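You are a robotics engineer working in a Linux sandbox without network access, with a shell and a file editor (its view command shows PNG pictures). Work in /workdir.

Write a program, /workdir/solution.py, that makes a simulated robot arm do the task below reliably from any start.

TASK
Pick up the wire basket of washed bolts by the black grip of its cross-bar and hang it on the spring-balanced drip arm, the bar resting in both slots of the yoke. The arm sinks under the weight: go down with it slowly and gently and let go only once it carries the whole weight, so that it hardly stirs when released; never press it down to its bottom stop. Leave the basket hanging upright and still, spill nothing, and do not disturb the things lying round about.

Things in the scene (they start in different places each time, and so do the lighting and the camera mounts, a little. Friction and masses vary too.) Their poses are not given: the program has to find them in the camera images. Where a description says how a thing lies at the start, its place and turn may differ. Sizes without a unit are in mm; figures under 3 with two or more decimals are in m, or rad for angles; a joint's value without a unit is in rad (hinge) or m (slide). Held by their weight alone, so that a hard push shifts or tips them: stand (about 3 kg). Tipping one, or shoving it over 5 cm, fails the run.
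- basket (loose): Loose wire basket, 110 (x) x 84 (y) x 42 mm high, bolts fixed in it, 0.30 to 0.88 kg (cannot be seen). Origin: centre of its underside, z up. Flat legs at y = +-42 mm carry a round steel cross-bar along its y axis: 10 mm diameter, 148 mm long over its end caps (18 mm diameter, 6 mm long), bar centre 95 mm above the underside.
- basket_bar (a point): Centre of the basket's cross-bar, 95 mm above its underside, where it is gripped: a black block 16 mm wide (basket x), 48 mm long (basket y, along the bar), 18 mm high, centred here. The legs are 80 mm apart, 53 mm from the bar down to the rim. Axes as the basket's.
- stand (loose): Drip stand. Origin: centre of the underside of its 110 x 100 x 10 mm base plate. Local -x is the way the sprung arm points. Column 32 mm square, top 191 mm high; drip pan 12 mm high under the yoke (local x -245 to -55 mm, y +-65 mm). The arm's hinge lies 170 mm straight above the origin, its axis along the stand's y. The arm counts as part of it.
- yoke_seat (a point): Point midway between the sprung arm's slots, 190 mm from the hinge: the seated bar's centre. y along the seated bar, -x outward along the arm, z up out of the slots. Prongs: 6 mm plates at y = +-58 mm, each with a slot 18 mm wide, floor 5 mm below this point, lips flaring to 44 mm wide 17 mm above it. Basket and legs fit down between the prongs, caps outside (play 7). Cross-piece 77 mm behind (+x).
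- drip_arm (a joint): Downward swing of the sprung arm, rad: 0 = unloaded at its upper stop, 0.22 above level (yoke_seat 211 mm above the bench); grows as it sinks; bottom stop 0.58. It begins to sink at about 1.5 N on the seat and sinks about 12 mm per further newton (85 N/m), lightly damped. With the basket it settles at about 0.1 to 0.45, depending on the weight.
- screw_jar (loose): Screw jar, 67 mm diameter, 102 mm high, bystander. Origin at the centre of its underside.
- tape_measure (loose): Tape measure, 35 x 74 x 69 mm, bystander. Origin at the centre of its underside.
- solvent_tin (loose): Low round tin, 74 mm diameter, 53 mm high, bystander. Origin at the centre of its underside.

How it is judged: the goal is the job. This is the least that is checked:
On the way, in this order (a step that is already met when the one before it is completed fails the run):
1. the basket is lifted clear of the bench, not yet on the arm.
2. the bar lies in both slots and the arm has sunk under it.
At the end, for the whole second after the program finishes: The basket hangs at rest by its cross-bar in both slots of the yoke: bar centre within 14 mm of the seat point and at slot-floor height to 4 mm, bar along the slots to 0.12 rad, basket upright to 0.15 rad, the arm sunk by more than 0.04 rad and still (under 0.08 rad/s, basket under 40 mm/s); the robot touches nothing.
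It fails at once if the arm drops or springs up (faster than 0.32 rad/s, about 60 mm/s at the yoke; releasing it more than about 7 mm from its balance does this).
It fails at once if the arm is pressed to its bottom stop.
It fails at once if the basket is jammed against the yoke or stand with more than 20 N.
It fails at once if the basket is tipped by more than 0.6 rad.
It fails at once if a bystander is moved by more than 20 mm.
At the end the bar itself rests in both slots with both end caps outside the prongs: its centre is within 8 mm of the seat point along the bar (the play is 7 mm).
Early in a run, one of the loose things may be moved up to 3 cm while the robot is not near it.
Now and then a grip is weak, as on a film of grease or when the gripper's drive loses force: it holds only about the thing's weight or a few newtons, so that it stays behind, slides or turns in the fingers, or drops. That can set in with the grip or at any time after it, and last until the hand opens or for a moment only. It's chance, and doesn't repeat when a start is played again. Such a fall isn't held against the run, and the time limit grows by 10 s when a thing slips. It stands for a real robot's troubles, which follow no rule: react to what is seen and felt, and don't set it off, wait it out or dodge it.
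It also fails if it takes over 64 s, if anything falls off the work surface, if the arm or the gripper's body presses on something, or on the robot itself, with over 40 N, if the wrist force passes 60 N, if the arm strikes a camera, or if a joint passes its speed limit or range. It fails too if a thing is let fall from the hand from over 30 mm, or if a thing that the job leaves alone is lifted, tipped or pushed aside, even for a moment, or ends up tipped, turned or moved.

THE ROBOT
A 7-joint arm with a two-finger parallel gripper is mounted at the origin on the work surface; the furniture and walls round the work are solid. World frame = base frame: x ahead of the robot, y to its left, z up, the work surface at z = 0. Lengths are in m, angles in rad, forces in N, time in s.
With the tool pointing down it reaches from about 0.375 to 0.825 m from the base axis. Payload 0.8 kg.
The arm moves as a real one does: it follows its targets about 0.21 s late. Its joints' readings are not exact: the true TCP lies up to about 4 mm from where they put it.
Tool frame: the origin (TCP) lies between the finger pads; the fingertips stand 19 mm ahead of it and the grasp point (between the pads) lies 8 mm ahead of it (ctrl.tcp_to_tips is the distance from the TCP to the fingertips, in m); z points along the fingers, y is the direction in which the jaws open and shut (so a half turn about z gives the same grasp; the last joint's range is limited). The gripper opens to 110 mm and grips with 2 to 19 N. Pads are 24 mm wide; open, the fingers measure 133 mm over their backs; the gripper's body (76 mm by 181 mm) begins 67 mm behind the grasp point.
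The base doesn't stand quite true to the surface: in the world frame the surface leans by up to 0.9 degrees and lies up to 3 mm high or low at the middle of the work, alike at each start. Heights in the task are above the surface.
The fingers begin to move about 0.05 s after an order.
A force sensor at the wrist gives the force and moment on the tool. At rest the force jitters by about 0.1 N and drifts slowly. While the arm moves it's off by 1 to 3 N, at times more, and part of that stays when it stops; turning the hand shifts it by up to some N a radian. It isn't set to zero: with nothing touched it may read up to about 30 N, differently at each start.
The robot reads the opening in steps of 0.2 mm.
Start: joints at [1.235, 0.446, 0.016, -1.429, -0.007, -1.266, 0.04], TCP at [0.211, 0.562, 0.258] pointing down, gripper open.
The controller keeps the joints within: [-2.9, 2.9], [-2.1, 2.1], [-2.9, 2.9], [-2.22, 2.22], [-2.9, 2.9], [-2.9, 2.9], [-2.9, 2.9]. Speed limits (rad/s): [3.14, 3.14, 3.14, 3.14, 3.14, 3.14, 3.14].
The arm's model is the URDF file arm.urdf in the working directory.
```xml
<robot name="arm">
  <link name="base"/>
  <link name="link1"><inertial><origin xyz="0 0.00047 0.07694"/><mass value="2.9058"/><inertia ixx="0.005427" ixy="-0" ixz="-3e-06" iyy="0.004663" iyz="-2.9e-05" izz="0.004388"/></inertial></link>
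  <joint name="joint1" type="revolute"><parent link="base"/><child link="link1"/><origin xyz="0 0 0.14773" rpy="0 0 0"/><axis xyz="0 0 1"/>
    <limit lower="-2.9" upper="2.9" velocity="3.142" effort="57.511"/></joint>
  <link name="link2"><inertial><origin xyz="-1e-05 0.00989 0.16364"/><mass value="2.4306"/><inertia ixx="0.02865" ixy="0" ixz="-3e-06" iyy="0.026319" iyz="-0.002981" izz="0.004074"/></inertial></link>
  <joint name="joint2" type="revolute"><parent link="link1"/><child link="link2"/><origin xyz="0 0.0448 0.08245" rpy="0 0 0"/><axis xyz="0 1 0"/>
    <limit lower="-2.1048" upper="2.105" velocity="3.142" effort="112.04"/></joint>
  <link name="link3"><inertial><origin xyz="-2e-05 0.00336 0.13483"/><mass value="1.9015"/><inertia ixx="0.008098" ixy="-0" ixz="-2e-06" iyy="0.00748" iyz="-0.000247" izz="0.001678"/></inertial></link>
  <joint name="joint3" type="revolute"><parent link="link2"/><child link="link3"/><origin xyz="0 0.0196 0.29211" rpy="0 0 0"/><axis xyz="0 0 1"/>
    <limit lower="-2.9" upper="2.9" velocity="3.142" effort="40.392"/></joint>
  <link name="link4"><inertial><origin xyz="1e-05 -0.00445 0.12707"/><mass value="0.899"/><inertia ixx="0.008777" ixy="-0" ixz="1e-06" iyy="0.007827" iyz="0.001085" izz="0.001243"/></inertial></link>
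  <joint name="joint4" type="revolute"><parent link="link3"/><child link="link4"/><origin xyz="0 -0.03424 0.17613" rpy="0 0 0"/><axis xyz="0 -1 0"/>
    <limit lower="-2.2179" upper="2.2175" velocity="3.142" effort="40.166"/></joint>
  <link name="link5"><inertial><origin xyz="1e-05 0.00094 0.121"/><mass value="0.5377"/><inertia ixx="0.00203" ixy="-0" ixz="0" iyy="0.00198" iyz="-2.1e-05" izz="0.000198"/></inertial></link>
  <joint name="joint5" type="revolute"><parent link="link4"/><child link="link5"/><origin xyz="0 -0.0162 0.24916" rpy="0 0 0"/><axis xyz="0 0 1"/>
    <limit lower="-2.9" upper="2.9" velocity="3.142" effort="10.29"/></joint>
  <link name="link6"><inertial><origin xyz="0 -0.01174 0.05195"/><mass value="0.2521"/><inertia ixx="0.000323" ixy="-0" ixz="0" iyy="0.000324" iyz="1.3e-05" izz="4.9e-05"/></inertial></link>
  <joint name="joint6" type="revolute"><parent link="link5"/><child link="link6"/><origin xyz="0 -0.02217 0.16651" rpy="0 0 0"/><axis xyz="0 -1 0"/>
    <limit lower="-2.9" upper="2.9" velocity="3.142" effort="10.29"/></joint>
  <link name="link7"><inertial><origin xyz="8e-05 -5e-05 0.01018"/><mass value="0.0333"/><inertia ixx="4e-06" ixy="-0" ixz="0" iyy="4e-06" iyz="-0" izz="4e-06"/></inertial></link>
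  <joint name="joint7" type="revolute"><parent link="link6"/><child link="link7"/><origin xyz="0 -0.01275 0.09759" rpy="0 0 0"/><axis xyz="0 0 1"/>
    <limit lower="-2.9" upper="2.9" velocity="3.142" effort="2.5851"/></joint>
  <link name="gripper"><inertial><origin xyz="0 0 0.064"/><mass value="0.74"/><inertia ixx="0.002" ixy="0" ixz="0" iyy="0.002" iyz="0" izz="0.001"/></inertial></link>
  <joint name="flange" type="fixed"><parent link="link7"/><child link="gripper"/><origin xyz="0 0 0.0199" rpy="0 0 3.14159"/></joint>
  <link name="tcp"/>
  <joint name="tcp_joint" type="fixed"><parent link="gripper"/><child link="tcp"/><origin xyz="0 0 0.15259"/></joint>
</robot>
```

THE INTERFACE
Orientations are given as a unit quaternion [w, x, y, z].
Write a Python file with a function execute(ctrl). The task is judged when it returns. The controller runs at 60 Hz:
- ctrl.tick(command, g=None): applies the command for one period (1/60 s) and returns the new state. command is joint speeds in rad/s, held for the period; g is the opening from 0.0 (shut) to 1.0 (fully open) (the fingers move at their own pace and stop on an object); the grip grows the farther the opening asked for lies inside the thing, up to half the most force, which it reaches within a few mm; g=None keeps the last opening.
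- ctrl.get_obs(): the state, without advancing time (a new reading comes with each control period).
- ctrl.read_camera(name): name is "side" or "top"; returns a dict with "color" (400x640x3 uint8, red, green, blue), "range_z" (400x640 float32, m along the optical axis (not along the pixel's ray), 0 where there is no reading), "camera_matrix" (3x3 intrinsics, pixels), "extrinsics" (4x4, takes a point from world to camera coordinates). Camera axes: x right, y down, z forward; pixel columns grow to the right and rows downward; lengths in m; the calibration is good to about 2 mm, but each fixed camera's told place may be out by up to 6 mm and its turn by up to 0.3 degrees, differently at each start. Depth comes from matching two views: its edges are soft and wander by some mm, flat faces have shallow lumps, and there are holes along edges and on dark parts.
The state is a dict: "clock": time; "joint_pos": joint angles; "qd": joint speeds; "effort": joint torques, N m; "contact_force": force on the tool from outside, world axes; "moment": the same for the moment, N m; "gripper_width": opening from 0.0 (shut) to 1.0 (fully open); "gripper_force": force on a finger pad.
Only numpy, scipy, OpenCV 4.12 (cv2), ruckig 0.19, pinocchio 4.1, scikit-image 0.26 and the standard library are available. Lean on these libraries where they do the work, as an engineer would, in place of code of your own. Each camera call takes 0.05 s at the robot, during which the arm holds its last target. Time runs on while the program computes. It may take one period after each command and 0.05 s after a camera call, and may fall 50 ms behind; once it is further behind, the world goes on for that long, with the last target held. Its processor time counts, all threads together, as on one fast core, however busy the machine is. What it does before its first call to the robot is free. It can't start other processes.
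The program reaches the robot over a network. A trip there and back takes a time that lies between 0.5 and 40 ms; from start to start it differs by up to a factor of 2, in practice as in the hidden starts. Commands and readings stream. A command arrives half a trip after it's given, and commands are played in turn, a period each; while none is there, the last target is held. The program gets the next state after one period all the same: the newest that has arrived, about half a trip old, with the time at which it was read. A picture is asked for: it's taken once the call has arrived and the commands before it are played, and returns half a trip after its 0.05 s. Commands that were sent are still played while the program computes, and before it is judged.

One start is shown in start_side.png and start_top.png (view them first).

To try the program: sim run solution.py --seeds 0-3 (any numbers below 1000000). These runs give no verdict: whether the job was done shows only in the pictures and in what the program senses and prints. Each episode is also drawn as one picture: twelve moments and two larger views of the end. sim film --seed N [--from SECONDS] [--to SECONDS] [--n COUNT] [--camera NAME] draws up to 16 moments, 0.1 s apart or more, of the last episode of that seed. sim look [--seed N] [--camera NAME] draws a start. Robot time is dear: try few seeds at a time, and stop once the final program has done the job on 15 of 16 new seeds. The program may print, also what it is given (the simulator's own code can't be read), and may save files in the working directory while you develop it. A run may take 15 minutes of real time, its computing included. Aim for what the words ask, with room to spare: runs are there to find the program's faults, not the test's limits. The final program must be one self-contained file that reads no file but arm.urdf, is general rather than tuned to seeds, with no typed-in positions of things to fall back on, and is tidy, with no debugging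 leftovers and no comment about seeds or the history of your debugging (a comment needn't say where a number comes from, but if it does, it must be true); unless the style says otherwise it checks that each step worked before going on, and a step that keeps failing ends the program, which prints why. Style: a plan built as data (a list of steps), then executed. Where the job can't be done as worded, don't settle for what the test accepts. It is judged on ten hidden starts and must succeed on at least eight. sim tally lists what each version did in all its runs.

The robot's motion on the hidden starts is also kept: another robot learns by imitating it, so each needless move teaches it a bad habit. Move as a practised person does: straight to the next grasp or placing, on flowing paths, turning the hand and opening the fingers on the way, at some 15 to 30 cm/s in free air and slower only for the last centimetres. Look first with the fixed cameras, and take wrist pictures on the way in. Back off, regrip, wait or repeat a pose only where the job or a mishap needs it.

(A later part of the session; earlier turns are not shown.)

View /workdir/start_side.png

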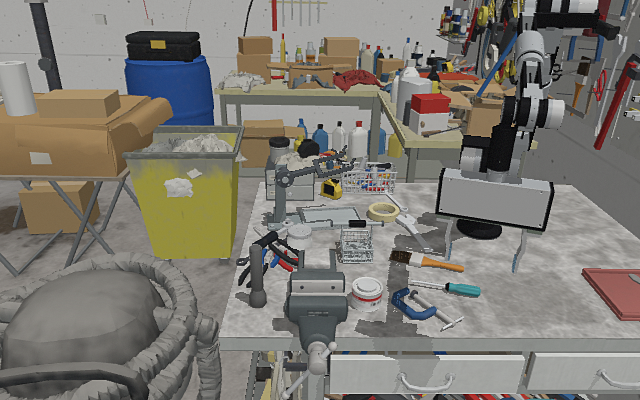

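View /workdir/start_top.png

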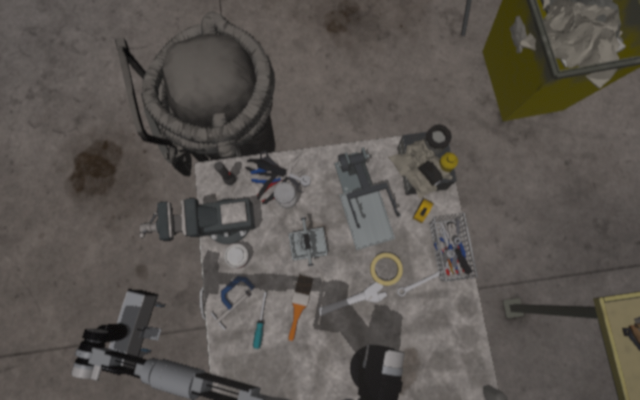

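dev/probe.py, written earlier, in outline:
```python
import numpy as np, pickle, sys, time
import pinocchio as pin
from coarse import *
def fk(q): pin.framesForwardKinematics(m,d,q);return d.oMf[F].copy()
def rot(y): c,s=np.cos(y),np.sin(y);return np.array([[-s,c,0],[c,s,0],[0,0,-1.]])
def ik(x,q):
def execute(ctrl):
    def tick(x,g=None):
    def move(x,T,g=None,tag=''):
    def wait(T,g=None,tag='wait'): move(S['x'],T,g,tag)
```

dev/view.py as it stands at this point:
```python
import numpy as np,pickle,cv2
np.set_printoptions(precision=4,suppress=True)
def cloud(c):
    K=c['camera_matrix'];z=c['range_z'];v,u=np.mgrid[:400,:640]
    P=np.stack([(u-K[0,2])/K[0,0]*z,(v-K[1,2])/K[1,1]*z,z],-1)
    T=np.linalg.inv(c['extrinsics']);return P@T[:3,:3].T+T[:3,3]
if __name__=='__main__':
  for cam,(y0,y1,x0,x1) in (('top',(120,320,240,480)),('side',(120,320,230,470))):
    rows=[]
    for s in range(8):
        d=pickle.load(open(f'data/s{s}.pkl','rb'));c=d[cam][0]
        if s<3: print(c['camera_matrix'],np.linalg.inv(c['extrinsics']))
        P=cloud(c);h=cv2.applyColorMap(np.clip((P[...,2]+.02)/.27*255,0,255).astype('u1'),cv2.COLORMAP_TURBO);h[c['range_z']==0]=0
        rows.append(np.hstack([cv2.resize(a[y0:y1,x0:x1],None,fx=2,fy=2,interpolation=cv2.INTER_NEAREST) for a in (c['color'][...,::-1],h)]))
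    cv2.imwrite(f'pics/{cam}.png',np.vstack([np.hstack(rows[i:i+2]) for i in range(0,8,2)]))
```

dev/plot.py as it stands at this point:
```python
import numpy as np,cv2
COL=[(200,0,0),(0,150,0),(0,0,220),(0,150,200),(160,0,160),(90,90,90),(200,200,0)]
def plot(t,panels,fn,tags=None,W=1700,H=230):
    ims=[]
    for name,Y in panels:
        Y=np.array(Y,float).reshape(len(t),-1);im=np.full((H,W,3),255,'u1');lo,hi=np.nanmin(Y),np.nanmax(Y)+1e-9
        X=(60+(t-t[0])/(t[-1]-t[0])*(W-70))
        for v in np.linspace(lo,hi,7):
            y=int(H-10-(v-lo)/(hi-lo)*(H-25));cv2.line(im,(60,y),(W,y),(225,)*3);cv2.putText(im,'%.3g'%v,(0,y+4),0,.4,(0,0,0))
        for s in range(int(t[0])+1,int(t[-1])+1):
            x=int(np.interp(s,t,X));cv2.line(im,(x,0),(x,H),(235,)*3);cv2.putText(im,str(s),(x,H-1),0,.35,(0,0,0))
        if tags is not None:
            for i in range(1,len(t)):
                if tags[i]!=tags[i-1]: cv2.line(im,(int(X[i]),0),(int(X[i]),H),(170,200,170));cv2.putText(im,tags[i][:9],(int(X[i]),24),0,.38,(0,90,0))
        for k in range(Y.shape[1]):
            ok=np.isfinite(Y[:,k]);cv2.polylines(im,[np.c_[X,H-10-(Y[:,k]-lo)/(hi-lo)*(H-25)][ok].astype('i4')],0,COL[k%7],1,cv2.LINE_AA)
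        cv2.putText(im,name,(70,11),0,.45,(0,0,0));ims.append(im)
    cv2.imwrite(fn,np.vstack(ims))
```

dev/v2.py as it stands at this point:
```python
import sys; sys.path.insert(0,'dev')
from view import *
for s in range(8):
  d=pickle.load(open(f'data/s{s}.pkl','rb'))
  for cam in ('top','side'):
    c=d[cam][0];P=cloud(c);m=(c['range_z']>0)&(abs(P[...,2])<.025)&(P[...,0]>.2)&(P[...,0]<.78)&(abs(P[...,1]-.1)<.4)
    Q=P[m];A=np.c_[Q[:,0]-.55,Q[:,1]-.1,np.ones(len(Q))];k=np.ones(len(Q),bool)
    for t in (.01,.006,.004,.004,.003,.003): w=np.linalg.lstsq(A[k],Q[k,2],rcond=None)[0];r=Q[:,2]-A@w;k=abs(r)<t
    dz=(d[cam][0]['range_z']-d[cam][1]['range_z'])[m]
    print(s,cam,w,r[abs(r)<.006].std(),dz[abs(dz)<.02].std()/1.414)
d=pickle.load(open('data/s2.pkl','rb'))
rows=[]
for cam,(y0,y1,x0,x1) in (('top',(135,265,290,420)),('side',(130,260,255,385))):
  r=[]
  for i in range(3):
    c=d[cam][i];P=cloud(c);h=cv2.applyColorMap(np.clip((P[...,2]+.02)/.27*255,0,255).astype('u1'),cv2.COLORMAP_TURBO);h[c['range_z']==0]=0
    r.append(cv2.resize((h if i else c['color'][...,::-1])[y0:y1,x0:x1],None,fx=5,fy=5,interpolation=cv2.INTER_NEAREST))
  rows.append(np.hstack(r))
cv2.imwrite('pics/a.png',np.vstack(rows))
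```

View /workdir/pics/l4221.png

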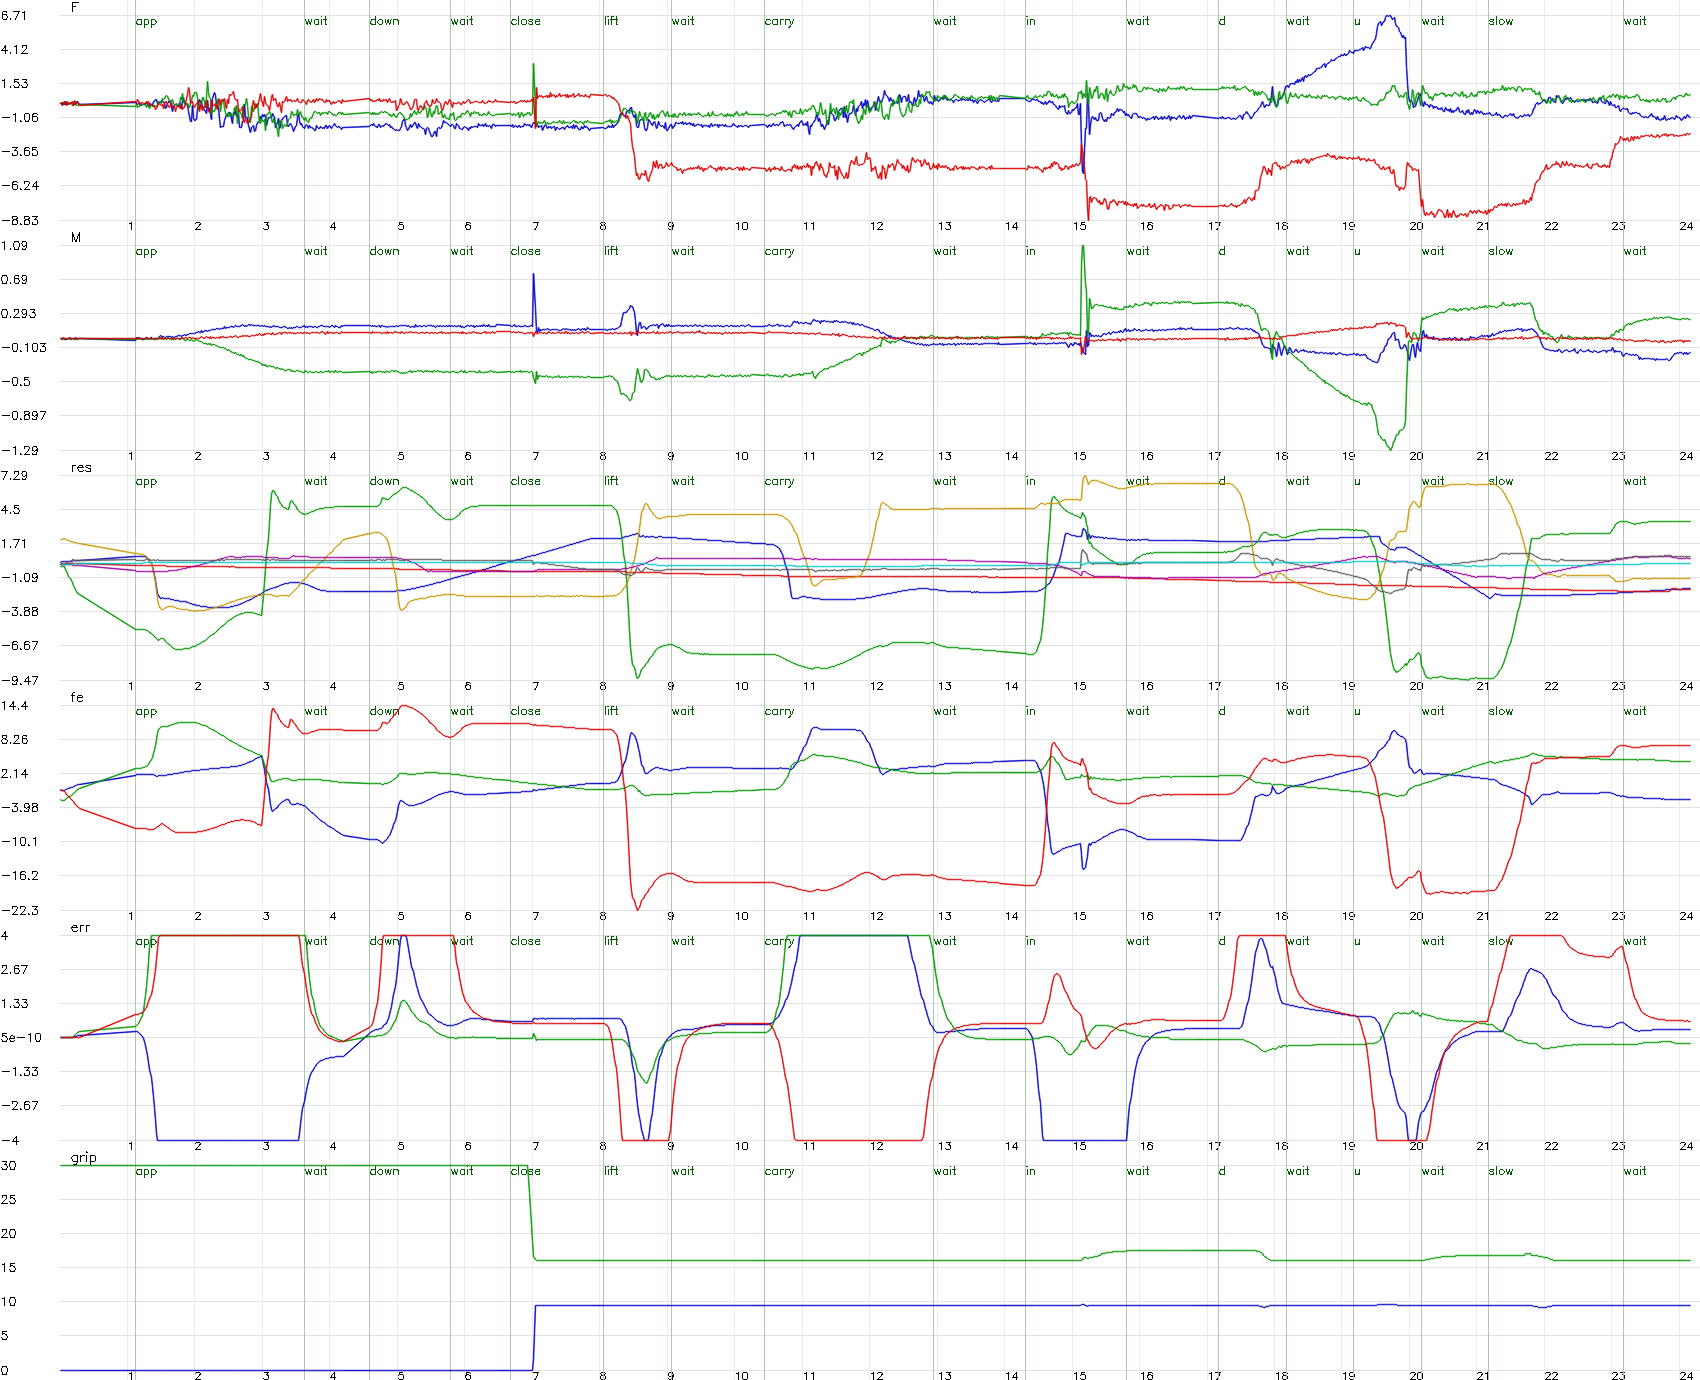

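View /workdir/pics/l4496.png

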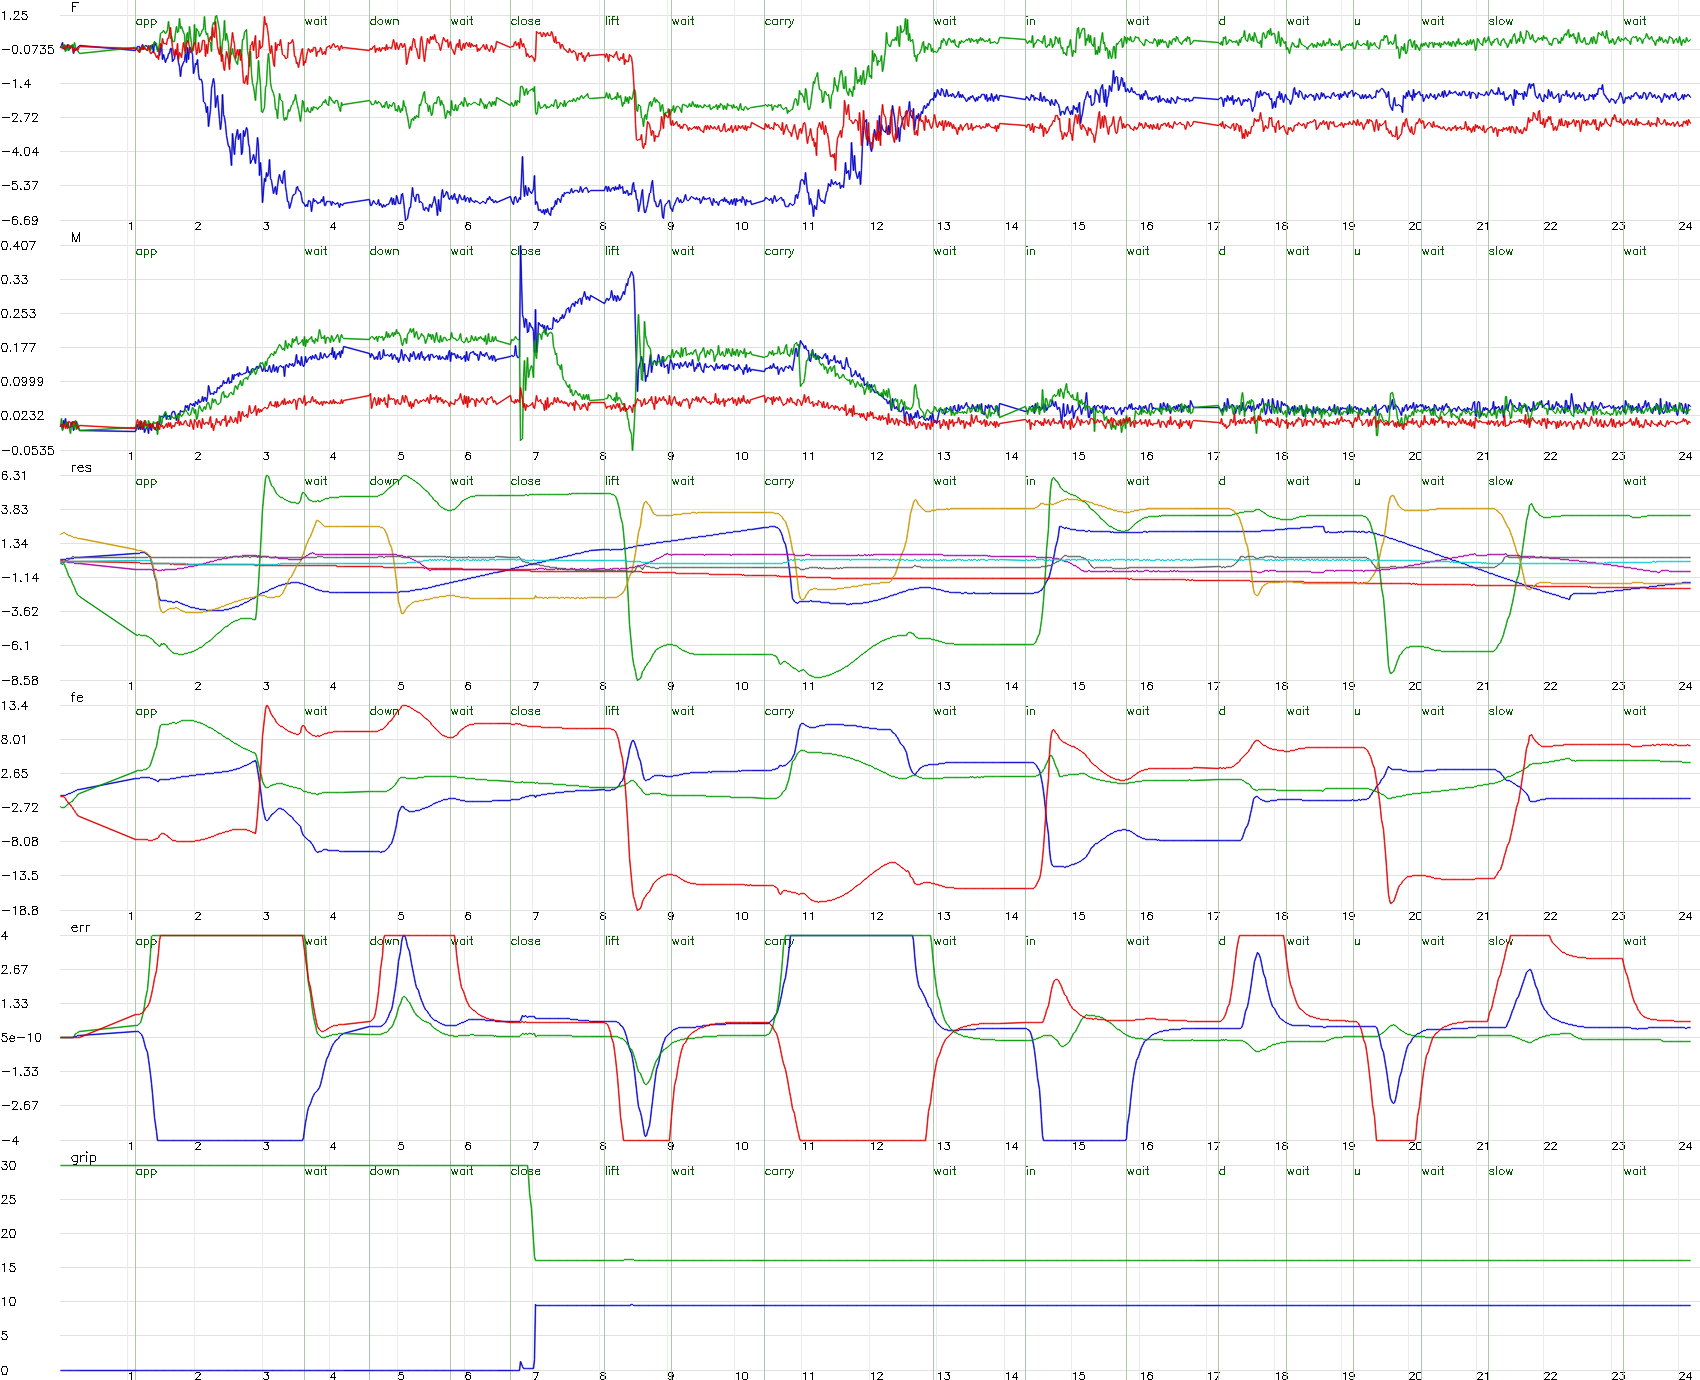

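```bash
cd /workdir; cat > dev/a2.py <<'E'
import sys; sys.path.insert(0,'dev')
from probe import *
import view
for n in ('4221','4496'):
    L,I=pickle.load(open(f'data/p_{n}.pkl','rb'));rows=[]
    for cam in ('top','side'):
      r=[];r2=[]
      for k in ('start','hover','lift','front','over'):
        c=I[k][cam][0];T=fk(I[k]['obs']['joint_pos']);p=c['camera_matrix']@(c['extrinsics']@np.r_[T.translation,1])[:3];u,v=p[:2]/p[2]
        P=view.cloud(c);h=cv2.applyColorMap(np.clip((P[...,2]+.02)/.42*255,0,255).astype('u1'),cv2.COLORMAP_TURBO);h[c['range_z']==0]=0
        s=3 if k!='start' else 2
        M=np.array([[s,0,195-s*u],[0,s,195-s*v]])
        r.append(cv2.warpAffine(c['color'][...,::-1].copy(),M,(390,390),flags=0));r2.append(cv2.warpAffine(h,M,(390,390),flags=0))
      rows+=[np.hstack(r),np.hstack(r2)]
    cv2.imwrite(f'pics/a{n}.png',np.vstack(rows))
E
python3 dev/a2.py
```

View /workdir/pics/a4221.png

View /workdir/pics/a4496.png

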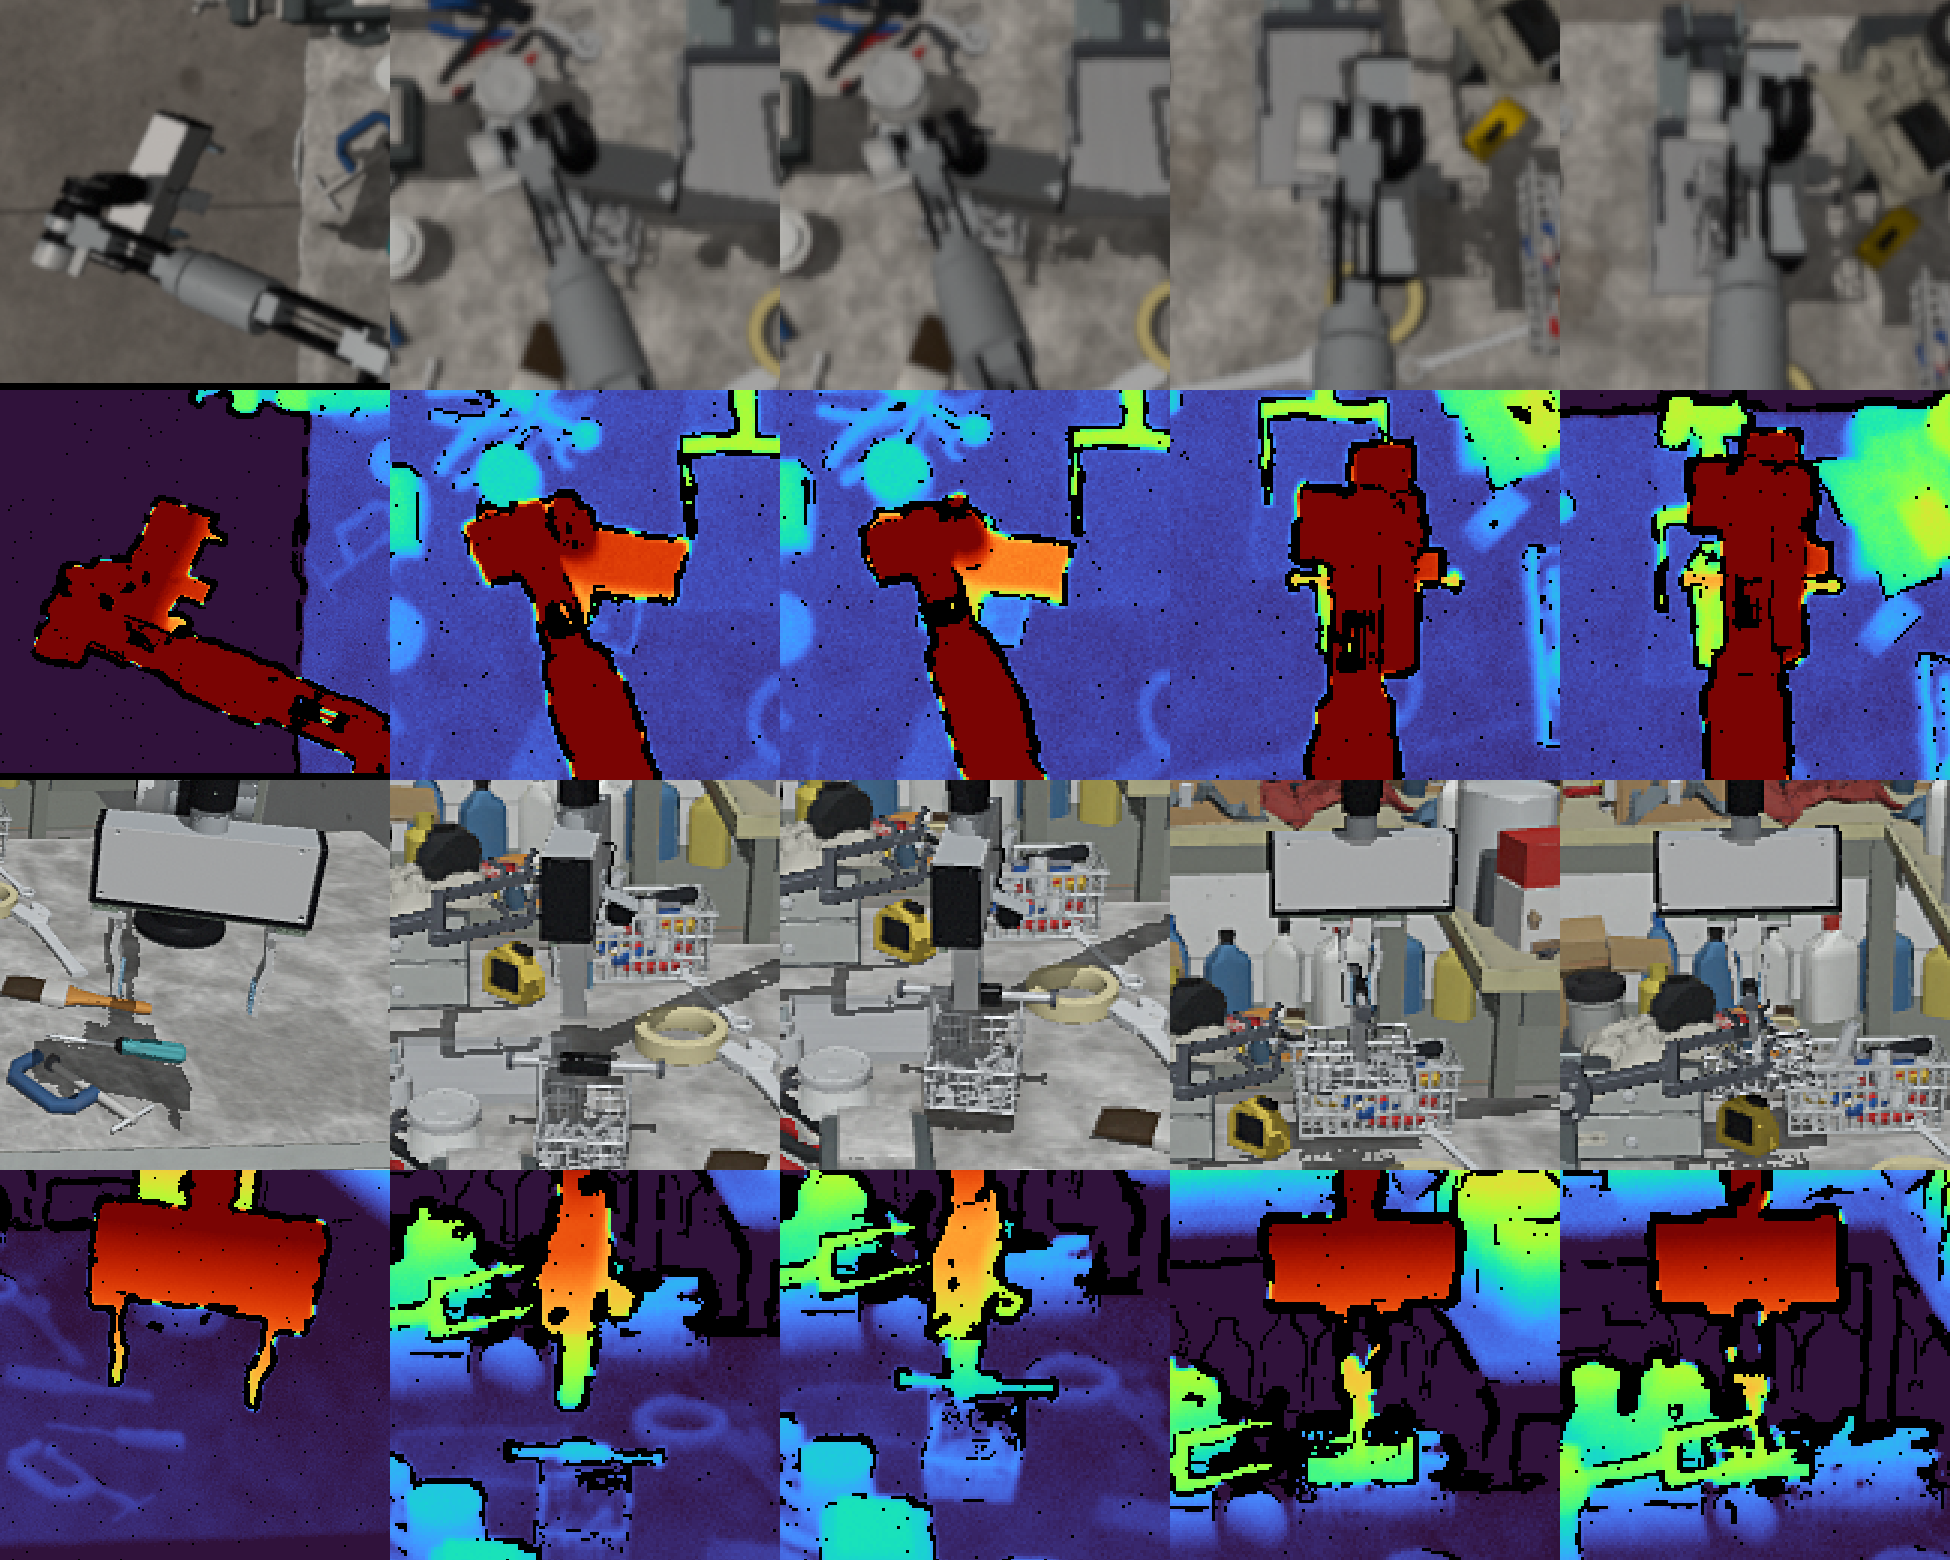

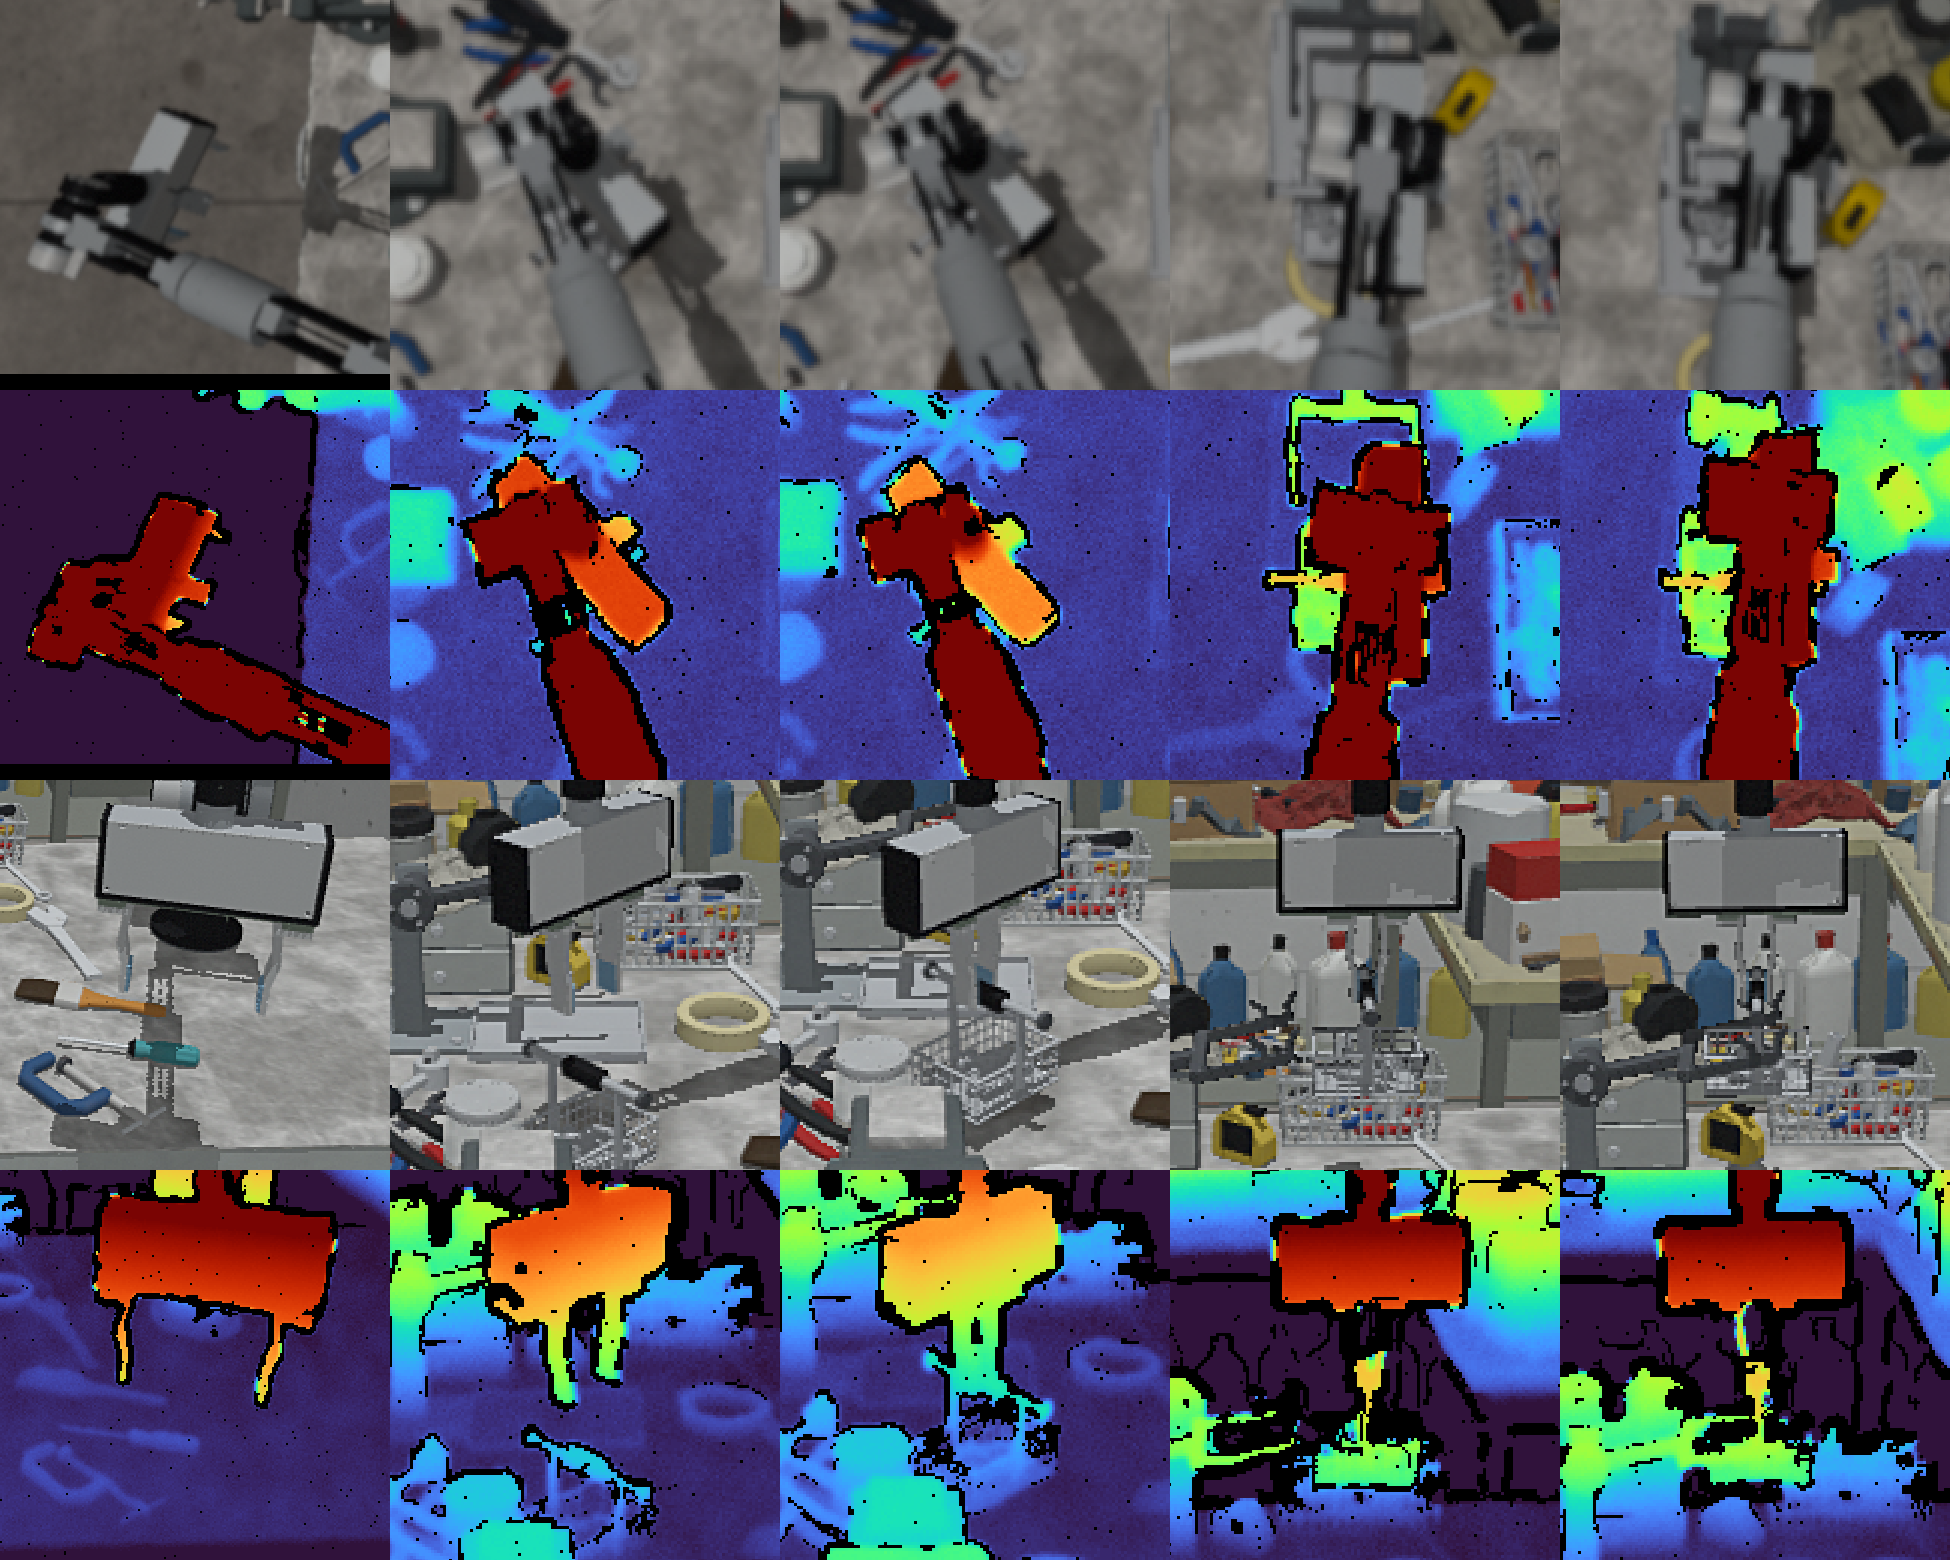

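```bash
cd /workdir; cat >> dev/plot.py <<'E'
def scat(sets,ax,lim,S=2.5,title=''):
    (a0,a1),(b0,b1)=lim;W,H=int((a1-a0)*S),int((b1-b0)*S);im=np.full((H,W,3),255,'u1')
    for v in range(-300,400,10):
        c=(170,)*3 if v%50==0 else (232,)*3
        cv2.line(im,(int((v-a0)*S),0),(int((v-a0)*S),H),c);cv2.line(im,(0,int((b1-v)*S)),(W,int((b1-v)*S)),c)
        if v%50==0: cv2.putText(im,str(v),(int((v-a0)*S),H-2),0,.35,(0,0,0));cv2.putText(im,str(v),(0,int((b1-v)*S)),0,.35,(0,0,0))
    for k,P in enumerate(sets):
        u=((P[:,ax[0]]*1e3-a0)*S).astype(int);v=((b1-P[:,ax[1]]*1e3)*S).astype(int);ok=(u>=0)&(u<W-1)&(v>=0)&(v<H-1)
        for du in(0,1):im[v[ok],u[ok]+du]=COL[k%7]
    cv2.putText(im,title,(30,12),0,.45,(0,0,0));cv2.rectangle(im,(0,0),(W-1,H-1),(0,0,0));return im
E
cat > dev/a3.py <<'E'
import sys; sys.path.insert(0,'dev')
from probe import *
from plot import *
rows=[]
L,I=pickle.load(open(f'data/p_4496.pkl','rb'))
L,I2=pickle.load(open(f'data/p_4221.pkl','rb'))
r=[]
for J,k in ((I,'start'),(I,'hover'),(I,'front'),(I2,'start'),(I2,'hover'),(I2,'front')):
    T=fk(J[k]['obs']['joint_pos']);S=[]
    for cam in('side','top'):
        P=np.vstack([cloud(c) for c in J[k][cam]]);P=(P-T.translation-.008*T.rotation[:,2])@T.rotation*[1,1,-1]
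        S.append(P[(abs(P[:,0])<.1)&(abs(P[:,1])<.11)&(P[:,2]>-.11)&(P[:,2]<.2)])
    r.append(np.hstack([scat(S,(0,2),((-100,100),(-110,200)),1.9,k),scat(S,(1,2),((-110,110),(-110,200)),1.9)]))
cv2.imwrite('pics/a.png',np.vstack([np.hstack([r[i],r[i+3]]) for i in range(3)]))
E
python3 dev/a3.py
```

View /workdir/pics/a.png

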